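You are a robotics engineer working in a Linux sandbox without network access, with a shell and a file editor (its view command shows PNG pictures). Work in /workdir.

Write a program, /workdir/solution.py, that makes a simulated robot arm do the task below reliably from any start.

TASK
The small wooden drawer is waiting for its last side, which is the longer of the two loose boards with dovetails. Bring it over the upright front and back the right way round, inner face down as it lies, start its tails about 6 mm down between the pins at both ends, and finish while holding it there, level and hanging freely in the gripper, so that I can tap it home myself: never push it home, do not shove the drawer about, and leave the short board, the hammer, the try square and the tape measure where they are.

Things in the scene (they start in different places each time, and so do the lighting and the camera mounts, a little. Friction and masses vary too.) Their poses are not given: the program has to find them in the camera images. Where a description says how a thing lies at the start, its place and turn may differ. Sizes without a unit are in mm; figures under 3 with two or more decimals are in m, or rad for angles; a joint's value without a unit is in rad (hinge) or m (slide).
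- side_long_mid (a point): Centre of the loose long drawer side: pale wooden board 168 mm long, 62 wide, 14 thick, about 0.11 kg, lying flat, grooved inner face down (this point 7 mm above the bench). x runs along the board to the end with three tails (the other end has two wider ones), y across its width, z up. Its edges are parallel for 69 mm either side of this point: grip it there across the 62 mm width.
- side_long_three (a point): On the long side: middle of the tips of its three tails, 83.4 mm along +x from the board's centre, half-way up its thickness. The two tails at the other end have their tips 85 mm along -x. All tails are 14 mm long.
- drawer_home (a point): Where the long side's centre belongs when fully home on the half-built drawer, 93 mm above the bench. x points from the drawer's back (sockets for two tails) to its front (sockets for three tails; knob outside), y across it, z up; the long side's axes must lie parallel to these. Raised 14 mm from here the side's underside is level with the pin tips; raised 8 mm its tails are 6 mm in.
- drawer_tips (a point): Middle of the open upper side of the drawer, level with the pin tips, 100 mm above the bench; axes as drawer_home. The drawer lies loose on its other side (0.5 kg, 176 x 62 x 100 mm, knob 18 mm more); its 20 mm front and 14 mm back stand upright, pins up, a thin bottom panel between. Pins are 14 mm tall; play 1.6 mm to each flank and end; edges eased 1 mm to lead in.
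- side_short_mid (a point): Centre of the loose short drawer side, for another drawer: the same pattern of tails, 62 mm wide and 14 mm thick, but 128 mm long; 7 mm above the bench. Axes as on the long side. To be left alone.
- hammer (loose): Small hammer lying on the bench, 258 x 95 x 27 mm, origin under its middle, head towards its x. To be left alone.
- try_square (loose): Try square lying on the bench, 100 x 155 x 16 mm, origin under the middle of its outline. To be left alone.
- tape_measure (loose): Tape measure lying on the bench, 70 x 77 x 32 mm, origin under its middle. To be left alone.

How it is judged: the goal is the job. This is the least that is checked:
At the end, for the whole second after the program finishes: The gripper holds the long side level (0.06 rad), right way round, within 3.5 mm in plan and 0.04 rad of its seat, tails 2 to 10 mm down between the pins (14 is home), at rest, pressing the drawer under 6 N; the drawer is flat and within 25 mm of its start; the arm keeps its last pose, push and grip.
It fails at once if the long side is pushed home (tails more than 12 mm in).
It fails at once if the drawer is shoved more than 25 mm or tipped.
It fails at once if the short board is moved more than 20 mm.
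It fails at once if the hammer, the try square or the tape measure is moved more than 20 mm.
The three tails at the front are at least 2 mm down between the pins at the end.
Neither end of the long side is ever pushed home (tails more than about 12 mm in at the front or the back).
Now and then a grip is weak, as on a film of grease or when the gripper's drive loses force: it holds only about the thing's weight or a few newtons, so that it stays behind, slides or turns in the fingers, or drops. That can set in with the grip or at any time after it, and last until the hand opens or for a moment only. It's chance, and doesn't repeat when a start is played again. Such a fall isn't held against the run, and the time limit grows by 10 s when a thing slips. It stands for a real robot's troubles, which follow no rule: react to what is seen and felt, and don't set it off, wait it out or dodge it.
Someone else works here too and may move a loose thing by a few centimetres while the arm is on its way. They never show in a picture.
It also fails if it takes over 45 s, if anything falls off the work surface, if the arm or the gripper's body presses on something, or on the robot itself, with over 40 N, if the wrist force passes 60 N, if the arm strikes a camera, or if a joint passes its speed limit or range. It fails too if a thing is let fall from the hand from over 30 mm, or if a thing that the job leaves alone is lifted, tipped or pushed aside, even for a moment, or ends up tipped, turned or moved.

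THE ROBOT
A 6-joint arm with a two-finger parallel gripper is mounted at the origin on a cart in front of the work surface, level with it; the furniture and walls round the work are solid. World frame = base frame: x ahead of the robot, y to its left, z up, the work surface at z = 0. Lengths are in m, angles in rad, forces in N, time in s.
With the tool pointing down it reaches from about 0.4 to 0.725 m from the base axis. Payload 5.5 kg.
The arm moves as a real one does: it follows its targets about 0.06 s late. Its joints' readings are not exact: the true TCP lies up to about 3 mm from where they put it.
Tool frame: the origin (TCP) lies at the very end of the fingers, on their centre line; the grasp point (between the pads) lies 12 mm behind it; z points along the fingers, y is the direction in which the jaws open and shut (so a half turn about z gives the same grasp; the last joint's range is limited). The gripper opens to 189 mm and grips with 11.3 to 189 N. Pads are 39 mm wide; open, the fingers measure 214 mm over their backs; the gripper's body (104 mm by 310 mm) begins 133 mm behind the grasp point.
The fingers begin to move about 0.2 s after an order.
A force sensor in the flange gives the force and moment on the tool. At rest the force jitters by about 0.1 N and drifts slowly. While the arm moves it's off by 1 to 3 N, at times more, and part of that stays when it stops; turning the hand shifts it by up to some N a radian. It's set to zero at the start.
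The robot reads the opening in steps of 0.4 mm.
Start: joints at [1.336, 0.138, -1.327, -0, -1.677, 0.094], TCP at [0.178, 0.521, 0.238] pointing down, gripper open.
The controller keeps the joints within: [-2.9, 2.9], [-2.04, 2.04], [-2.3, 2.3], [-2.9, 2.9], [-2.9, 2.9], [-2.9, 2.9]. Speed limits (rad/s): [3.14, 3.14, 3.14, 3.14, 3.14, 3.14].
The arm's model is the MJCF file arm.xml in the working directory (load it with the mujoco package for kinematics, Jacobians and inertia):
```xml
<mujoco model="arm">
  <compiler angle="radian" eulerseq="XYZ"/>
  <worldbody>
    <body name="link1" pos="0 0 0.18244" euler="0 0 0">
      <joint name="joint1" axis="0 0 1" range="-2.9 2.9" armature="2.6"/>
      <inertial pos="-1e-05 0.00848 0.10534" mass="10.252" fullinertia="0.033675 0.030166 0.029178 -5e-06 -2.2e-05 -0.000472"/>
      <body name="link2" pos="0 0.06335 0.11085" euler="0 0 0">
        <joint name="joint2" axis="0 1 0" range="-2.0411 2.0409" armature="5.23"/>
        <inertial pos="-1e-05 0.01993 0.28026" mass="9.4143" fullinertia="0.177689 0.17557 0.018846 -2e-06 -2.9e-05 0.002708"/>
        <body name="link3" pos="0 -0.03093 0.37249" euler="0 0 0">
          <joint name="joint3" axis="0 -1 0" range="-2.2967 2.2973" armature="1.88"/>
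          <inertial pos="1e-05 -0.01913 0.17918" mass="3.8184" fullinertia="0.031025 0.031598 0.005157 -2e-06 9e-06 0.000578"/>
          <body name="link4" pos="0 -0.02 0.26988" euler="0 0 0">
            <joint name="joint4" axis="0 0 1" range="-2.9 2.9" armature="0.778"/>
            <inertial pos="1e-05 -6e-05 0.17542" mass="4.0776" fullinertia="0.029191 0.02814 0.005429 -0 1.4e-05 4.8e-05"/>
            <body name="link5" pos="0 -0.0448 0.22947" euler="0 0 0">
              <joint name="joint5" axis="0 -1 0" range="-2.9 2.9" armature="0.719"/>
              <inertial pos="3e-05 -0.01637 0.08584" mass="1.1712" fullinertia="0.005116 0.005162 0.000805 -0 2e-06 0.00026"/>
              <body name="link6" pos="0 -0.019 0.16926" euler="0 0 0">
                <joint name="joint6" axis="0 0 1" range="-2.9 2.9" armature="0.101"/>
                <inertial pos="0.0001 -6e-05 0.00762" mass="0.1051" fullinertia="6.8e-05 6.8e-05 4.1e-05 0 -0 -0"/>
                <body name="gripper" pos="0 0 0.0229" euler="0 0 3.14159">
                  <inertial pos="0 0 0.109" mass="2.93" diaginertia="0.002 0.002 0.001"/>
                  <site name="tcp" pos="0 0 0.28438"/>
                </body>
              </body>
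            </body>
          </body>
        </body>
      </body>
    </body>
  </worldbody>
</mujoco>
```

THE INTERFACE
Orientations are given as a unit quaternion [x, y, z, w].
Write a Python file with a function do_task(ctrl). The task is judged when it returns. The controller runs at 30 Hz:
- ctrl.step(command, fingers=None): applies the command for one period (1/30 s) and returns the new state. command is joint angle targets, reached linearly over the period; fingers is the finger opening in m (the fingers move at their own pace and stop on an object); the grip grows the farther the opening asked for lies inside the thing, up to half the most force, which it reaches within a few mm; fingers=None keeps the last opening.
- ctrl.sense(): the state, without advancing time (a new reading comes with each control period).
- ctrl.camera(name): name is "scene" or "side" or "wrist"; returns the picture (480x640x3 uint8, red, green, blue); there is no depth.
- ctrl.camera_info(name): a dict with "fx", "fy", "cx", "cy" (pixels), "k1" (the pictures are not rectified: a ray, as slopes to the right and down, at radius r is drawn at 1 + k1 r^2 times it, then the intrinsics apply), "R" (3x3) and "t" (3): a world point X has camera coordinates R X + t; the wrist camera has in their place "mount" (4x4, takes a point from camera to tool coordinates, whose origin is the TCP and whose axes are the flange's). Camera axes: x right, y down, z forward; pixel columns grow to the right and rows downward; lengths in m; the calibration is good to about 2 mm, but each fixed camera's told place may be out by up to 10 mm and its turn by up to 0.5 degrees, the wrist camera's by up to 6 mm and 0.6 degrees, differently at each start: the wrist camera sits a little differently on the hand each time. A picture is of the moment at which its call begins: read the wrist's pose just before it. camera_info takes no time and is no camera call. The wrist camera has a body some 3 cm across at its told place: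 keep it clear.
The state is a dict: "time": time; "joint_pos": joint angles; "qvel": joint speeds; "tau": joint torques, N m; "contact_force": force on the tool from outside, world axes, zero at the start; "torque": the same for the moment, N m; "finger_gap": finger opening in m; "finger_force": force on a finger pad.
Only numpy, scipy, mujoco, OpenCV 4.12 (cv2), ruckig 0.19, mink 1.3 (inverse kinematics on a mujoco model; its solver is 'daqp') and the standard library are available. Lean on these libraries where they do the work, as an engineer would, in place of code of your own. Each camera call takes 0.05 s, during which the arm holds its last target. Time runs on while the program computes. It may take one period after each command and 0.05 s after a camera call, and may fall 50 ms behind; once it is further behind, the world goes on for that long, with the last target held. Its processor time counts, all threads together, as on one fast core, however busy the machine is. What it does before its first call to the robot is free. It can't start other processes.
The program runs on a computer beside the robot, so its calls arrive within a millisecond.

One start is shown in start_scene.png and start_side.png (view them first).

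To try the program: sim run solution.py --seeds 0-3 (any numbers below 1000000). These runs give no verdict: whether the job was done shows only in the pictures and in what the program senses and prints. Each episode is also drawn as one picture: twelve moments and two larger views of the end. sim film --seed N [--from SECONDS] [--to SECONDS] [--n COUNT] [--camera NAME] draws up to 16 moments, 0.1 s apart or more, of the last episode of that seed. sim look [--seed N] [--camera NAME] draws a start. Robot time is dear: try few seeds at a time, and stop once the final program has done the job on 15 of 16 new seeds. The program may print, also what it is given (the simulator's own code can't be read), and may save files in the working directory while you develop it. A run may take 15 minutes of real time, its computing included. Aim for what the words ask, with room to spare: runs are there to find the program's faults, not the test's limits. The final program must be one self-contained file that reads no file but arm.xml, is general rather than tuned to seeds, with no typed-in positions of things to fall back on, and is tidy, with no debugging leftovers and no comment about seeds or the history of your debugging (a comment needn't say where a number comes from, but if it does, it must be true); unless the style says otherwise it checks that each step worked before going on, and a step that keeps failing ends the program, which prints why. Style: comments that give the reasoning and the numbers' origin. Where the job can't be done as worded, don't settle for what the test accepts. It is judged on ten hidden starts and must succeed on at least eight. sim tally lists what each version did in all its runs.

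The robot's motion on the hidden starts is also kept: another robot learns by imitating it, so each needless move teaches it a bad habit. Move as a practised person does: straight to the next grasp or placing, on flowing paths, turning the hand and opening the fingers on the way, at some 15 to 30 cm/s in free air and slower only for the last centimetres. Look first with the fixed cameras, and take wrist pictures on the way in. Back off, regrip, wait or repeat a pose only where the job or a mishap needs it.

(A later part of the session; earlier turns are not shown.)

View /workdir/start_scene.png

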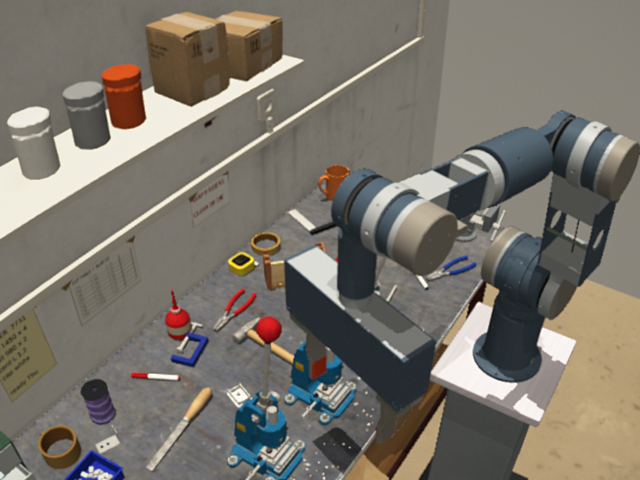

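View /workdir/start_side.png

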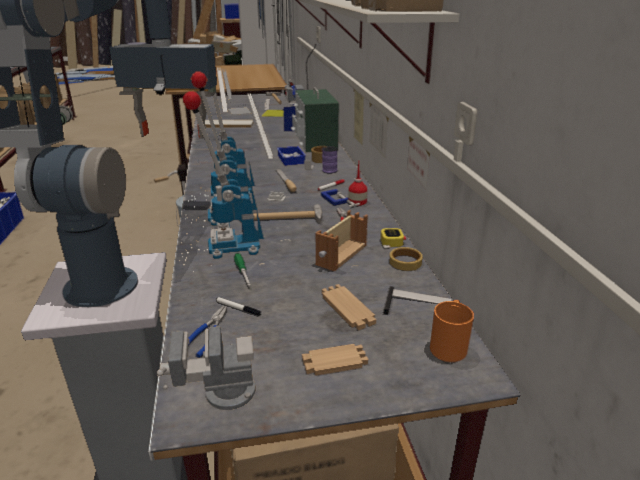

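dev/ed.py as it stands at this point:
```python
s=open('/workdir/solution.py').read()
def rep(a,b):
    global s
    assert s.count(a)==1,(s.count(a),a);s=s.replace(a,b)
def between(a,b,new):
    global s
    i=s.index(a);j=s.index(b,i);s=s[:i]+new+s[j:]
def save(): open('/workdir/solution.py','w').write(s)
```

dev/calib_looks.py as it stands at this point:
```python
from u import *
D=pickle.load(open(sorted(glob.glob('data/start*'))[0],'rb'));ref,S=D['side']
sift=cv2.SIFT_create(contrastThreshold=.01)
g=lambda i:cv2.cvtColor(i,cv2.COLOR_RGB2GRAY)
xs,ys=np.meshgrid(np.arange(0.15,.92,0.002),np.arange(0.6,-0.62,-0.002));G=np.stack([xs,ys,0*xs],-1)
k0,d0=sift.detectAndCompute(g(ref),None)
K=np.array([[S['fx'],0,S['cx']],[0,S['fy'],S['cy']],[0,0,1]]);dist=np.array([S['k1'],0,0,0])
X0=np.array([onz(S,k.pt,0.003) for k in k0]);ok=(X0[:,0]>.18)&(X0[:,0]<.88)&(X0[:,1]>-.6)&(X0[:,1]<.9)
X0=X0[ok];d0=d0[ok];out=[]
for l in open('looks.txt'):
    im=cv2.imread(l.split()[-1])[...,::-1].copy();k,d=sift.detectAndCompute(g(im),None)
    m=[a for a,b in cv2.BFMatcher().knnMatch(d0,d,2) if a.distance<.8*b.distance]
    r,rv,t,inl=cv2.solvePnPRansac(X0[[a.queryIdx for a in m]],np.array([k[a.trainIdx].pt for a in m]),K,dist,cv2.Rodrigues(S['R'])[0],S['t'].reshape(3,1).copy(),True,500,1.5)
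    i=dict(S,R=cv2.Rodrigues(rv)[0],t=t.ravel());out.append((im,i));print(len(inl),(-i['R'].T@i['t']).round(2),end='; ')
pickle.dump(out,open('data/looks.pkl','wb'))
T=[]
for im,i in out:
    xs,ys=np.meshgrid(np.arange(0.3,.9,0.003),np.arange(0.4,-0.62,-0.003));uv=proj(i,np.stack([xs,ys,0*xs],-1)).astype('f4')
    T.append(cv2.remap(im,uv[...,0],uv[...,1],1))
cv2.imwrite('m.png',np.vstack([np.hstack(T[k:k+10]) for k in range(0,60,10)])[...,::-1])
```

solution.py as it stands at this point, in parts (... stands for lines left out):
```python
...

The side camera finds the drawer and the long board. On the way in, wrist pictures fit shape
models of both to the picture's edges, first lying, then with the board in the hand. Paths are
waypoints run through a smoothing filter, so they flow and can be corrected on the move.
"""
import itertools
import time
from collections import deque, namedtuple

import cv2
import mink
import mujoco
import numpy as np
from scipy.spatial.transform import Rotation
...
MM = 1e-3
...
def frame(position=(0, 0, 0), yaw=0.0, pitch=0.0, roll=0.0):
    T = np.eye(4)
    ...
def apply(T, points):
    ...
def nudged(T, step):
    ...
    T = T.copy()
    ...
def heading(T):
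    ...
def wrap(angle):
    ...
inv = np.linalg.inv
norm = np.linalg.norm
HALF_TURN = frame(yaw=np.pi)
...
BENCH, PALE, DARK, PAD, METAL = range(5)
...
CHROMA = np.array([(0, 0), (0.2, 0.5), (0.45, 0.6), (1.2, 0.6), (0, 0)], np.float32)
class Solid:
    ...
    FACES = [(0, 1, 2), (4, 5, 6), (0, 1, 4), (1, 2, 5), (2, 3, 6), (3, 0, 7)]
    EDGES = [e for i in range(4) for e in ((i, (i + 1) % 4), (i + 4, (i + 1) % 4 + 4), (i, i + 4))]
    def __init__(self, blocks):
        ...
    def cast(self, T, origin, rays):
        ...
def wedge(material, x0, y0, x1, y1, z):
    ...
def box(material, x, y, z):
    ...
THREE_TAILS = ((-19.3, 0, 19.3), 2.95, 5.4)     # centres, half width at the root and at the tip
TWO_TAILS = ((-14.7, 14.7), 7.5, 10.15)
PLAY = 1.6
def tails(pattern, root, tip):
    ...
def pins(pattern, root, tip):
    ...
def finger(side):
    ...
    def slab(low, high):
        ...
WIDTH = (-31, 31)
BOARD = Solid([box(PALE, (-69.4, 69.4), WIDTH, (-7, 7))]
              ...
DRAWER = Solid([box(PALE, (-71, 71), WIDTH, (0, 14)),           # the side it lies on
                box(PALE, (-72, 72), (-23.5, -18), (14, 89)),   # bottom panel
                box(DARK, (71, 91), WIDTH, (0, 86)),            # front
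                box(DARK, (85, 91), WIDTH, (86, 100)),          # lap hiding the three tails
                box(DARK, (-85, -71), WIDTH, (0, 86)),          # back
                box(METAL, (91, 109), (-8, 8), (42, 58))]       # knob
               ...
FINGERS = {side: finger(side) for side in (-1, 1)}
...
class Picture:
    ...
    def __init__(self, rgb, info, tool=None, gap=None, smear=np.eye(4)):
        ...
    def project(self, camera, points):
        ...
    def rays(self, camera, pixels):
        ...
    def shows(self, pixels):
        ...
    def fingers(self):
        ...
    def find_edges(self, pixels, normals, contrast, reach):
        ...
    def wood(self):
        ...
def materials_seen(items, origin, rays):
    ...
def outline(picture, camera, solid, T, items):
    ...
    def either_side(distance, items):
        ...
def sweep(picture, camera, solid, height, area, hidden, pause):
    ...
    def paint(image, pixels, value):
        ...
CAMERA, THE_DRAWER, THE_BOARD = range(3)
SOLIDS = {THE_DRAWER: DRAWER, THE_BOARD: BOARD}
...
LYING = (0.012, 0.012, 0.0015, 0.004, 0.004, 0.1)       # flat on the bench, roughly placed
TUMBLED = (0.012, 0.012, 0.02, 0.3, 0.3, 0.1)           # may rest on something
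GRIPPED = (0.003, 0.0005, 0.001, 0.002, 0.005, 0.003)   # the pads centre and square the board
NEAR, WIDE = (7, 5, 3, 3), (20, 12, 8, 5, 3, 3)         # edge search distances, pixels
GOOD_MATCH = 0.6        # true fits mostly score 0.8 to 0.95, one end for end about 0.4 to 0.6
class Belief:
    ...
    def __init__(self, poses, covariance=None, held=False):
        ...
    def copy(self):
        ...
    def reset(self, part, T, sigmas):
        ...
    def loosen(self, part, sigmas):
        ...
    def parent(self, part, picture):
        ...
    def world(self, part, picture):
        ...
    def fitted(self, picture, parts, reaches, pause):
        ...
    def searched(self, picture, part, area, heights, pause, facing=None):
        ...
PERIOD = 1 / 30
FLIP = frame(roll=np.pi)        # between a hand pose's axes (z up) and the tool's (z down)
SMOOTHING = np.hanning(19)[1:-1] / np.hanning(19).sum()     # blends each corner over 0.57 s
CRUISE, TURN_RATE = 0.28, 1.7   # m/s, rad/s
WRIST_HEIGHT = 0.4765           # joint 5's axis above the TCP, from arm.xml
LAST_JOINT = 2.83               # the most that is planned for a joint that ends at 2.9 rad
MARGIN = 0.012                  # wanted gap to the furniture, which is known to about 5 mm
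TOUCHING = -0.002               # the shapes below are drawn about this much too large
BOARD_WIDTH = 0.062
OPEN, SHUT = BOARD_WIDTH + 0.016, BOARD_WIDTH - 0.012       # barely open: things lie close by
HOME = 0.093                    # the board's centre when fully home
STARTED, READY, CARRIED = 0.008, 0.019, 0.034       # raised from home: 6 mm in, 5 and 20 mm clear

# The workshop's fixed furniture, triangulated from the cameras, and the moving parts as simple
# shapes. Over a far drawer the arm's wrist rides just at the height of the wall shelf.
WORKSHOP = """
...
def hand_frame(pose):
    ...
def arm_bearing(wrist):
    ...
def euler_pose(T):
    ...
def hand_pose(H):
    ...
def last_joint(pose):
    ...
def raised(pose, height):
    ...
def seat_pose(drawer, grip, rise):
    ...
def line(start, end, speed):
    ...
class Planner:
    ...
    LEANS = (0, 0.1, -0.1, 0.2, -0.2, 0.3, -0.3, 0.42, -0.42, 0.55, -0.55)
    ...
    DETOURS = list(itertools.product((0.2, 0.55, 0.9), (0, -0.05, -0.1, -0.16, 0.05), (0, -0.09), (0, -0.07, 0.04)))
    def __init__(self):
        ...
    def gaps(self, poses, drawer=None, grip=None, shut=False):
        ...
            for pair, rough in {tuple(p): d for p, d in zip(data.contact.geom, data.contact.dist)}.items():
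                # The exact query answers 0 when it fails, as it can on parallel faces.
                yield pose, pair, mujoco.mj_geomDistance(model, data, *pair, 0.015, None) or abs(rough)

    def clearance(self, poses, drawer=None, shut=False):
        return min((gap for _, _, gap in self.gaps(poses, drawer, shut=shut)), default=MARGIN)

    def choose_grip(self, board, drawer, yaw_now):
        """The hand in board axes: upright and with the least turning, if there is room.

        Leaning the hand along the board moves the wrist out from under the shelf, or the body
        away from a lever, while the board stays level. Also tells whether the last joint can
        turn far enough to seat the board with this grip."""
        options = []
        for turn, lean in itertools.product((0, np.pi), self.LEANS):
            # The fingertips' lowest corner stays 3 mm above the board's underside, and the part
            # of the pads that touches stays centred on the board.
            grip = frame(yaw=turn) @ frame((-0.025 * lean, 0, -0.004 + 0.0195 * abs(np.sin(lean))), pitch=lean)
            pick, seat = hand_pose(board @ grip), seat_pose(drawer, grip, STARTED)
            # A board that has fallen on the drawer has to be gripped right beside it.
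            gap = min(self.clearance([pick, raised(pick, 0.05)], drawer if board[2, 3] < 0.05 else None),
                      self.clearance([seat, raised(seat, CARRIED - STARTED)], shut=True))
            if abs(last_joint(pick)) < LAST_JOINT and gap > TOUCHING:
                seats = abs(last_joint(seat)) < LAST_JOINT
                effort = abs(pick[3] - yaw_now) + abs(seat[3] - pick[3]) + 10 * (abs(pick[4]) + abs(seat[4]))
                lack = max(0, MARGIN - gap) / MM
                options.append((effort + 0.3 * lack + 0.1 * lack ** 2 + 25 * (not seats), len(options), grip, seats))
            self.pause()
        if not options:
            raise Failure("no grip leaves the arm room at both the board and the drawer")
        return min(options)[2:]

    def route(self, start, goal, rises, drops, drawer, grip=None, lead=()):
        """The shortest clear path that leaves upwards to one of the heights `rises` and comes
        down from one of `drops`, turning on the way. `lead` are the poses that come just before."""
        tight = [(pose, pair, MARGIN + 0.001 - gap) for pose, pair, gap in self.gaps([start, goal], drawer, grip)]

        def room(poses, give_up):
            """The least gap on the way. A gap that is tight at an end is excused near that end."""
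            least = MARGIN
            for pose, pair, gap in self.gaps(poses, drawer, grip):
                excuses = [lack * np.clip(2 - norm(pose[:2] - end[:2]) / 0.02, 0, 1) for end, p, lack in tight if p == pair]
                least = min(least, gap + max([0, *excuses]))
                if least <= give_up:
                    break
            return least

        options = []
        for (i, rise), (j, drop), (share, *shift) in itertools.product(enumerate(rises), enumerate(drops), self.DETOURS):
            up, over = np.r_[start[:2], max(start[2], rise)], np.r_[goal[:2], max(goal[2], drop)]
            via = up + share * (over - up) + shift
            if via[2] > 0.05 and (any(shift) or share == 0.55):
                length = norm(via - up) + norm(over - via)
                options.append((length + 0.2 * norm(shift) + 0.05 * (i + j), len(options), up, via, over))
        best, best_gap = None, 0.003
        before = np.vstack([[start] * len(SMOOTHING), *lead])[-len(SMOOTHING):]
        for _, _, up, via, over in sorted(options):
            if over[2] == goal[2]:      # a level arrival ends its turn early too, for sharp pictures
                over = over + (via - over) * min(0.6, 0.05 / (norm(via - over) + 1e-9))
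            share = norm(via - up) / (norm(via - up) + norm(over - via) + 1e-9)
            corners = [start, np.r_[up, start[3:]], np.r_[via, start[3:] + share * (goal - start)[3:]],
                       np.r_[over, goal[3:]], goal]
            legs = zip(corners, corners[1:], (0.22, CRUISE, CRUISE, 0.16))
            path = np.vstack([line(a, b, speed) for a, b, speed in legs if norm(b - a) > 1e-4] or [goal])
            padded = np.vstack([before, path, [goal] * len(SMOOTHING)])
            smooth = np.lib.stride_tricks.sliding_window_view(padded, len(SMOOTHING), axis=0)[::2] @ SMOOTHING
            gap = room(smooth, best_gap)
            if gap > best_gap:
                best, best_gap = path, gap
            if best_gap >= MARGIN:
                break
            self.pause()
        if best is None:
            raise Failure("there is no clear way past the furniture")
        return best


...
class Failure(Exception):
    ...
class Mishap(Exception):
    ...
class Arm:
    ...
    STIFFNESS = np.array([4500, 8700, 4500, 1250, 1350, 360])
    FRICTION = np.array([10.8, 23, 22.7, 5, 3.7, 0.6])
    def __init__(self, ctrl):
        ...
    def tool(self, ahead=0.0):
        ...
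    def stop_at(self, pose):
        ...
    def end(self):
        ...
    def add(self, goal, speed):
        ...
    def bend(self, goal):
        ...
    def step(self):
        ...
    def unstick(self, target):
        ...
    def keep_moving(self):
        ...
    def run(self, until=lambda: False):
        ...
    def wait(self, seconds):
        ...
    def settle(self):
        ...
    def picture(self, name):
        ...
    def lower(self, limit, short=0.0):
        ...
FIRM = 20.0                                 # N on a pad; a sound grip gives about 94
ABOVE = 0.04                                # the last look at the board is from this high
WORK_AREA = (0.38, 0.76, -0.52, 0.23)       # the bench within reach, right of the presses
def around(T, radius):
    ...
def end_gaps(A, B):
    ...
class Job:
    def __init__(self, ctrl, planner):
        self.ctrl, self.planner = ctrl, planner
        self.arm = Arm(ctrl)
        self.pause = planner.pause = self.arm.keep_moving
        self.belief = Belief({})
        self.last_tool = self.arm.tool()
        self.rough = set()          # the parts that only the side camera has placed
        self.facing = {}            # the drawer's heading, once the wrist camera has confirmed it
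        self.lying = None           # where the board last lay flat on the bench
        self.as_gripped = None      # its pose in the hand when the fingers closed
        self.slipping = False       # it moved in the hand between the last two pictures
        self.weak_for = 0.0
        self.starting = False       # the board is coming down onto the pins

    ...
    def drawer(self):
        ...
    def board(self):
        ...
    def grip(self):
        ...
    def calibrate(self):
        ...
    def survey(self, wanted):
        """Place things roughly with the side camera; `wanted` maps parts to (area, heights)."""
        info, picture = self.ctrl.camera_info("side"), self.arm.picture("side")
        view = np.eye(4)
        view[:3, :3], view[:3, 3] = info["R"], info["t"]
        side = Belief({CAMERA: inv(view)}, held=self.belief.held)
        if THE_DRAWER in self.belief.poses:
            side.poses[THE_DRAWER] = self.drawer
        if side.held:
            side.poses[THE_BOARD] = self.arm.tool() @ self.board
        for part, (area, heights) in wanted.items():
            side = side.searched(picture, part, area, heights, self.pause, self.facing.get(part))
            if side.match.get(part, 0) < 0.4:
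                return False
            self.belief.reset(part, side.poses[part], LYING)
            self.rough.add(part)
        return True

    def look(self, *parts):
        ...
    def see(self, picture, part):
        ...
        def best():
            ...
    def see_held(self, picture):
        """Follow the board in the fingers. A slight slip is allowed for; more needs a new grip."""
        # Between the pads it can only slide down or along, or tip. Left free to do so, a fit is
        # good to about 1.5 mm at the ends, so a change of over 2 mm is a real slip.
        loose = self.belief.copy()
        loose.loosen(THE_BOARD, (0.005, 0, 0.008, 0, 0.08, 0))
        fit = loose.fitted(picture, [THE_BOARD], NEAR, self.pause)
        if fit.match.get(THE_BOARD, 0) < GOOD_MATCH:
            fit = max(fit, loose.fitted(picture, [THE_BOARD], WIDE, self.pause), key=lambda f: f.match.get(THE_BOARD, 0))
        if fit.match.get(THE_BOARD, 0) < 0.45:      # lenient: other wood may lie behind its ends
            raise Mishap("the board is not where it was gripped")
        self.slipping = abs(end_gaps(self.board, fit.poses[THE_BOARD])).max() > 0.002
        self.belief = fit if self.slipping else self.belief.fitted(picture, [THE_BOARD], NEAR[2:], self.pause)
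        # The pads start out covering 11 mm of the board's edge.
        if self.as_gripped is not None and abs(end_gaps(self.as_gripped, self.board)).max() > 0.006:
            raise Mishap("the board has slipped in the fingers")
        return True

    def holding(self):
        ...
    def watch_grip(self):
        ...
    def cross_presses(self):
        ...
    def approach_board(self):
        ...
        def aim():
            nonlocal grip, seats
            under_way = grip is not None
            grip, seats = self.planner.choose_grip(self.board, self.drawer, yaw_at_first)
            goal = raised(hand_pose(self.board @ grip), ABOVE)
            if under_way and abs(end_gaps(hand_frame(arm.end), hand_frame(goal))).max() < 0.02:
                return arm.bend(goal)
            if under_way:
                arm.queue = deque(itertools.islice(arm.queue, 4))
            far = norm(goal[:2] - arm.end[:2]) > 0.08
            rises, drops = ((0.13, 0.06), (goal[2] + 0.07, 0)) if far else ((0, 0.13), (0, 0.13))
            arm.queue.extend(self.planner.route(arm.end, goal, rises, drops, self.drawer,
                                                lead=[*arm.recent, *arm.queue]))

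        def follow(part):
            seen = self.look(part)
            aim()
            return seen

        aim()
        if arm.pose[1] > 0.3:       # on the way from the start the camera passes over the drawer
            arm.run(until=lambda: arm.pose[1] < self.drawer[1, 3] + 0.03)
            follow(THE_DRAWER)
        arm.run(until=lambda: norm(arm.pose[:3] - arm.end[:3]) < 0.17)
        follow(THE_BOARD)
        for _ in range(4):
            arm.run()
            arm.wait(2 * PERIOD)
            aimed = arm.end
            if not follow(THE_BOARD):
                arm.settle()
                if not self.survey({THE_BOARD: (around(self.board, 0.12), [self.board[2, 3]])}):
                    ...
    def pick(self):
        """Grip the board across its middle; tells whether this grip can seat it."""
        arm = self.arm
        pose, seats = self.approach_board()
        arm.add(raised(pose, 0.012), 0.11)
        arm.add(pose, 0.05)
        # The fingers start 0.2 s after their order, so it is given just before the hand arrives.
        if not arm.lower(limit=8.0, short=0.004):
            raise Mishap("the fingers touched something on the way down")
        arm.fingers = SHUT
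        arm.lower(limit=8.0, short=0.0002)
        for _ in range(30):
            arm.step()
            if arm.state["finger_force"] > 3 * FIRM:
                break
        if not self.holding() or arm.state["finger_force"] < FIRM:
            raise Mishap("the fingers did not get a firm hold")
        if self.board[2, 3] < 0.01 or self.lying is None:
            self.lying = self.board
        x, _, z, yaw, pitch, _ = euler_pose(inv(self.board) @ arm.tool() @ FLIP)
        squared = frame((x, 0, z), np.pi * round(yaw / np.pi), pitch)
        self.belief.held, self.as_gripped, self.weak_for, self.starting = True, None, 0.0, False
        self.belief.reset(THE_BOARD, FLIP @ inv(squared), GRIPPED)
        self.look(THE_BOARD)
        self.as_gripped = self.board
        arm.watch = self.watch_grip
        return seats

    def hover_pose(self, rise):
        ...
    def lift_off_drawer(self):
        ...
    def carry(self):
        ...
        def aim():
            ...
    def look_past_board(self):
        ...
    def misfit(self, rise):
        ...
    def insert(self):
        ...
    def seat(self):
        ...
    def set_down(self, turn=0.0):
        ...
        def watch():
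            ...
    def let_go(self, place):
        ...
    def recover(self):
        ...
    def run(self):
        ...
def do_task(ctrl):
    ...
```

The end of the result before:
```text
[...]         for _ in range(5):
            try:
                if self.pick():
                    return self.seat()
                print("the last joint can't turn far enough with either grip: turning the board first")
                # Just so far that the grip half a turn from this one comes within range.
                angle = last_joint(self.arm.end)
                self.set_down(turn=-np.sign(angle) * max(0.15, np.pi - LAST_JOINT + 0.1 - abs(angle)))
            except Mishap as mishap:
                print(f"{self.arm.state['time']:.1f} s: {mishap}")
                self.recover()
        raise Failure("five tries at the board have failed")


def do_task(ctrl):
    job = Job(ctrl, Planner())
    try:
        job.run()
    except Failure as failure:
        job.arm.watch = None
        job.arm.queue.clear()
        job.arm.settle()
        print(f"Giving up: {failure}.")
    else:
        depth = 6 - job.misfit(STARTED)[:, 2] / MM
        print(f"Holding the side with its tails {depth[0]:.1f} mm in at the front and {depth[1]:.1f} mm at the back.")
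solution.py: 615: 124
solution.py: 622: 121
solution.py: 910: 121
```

```bash
cd /workdir/dev; python - <<'E'
from ed import *
rep("BOARD_WIDTH + 0.016,","BOARD_WIDTH + 0.012,")
rep("def choose_grip(self, board, drawer, yaw_now):","def choose_grip(self, board, drawer, yaw_now, offset=0.0):")
rep('''        turn far enough to seat the board with this grip."""''','''        turn far enough to seat the board with this grip. `offset` moves it along the board."""''')
rep('''            grip = frame(yaw=turn) @ frame((-0.025 * lean, 0, -0.004 + 0.0195 * abs(np.sin(lean))), pitch=lean)''','''            tips = frame((-0.025 * lean, 0, -0.004 + 0.0195 * abs(np.sin(lean))), pitch=lean)
            grip = frame((offset, 0, 0), turn) @ tips''')
rep("self.drawer, yaw_at_first)","self.drawer, yaw_at_first, self.offsets[0])")
rep("        self.weak_for = 0.0\n        self.starting","        self.offsets = deque((0, 0.03, -0.03))      # places to grip it, the first while it is free\n        self.weak_for = 0.0         # s\n        self.starting")
rep('''        arm.add(raised(pose, 0.012), 0.11)
        arm.add(pose, 0.05)
''','''        # Slowly from where a finger could land on a neighbour, so that a touch stays light.
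        arm.add(raised(pose, 0.024), 0.12)
        arm.add(pose, 0.042)
''')
rep('''            raise Mishap("the fingers touched''','''            self.offsets.rotate()
            raise Mishap("the fingers touched''')
rep('''                if not self.survey({THE_BOARD: (around(self.board, 0.12), [self.board[2, 3]])}):''','''                if not self.survey({THE_BOARD: (WORK_AREA, [0.007])}):''')
rep("if side.match.get(part, 0) < 0.4:","if side.match.get(part, 0) < 0.3:        # lenient: the vise can hide one end")
rep('''            fit = max(fit, loose.fitted(picture, [THE_BOARD], WIDE, self.pause), key=lambda f: f.match.get(THE_BOARD, 0))
''','''            farther = loose.fitted(picture, [THE_BOARD], WIDE, self.pause)
            fit = max(fit, farther, key=lambda option: option.match.get(THE_BOARD, 0))
''')
rep('''                excuses = [lack * np.clip(2 - norm(pose[:2] - end[:2]) / 0.02, 0, 1) for end, p, lack in tight if p == pair]''','''                excuses = [lack * np.clip(2 - norm(pose[:2] - end[:2]) / 0.02, 0, 1)
                           for end, end_pair, lack in tight if end_pair == pair]''')
rep('''        for (i, rise), (j, drop), (share, *shift) in itertools.product(enumerate(rises), enumerate(drops), self.DETOURS):''','''        choices = itertools.product(enumerate(rises), enumerate(drops), self.DETOURS)
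        for (i, rise), (j, drop), (share, *shift) in choices:''')
rep("from collections import deque, namedtuple","from collections import deque")
save()
E
cd ..; for s in $(seq 200 299); do sim look --seed $s --camera side; done > looks.txt; cp data/looks.pkl data/looks_a.pkl; cp data/layouts.pkl data/layouts_a.pkl; python dev/calib_looks.py >/dev/null; python dev/t4.py > t4.txt; awk '{ if ($2<0.7 || $3<0.8 || $0 !~ /True/ || $0 !~ /gaps \(1[0-5].*\) \(1[0-5]/) print}' t4.txt | cut -c1-190; grep -c . t4.txt;  grep -o 'lean [-0-9.]*' t4.txt | tr -d - | sort | uniq -c
```

```text
15 0.63 0.59 [0.62 0.06] 2.0 [ 0.45 -0.34] -0.0 True lean 0.20 q6 -0.5 -1.7 seatgap 15 gaps (12, '8/fingers') (15, '') T 3.0 2.2 cpu 0.68 0.01 0.01 0.01
22 0.86 0.97 [0.48 0.13] -1.9 [ 0.59 -0.13] 2.9 True lean 0.42 q6 0.1 -0.6 seatgap 14 there is no clear way past the furniture
32 0.91 0.93 [ 0.63 -0.  ] 1.4 [ 0.5  -0.21] -0.9 True lean 0.55 q6 0.4 -1.0 seatgap 12 gaps (9, '8/fingers') (12, '22/shelf') T 2.9 2.0 cpu 0.74 0.02 0.24 0.11
42 0.82 0.95 [0.46 0.16] 1.3 [ 0.5 -0.2] -1.7 True lean -0.30 q6 -2.0 2.5 seatgap -1 gaps (15, '') (4, 'press_column/fingertips') T 2.7 2.7 cpu 0.73 0.02 0.01 0.14
51 0.82 0.70 [0.59 0.05] -2.6 [ 0.42 -0.27] -2.8 True lean 0.00 q6 -0.8 -0.4 seatgap 15 gaps (15, '') (15, '') T 2.9 1.9 cpu 0.75 0.02 0.01 0.01
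54 0.89 0.95 [ 0.49 -0.07] -2.0 [ 0.65 -0.13] 0.8 True lean 0.00 q6 -1.0 2.0 seatgap 12 gaps (14, '14/fingertips') (8, '14/24') T 2.6 2.2 cpu 0.67 0.02 0.11 0.11
55
     38 lean 0.00
      4 lean 0.10
      8 lean 0.20
      1 lean 0.30
      2 lean 0.42
      2 lean 0.55
Traceback (most recent call last):
  File "/workdir/dev/t4.py", line 11, in <module>
    g,seats=P.choose_grip(B,D,1.242);t2=time.process_time();pk=hand_pose(B@g);st=seat_pose(D,g,CARRIED)
            ~~~~~~~~~~~~~^^^^^^^^^^^
  File "/workdir/solution.py", line 604, in choose_grip
    raise Failure("no grip leaves the arm room at both the board and the drawer")
solution.Failure: no grip leaves the arm room at both the board and the drawer
```

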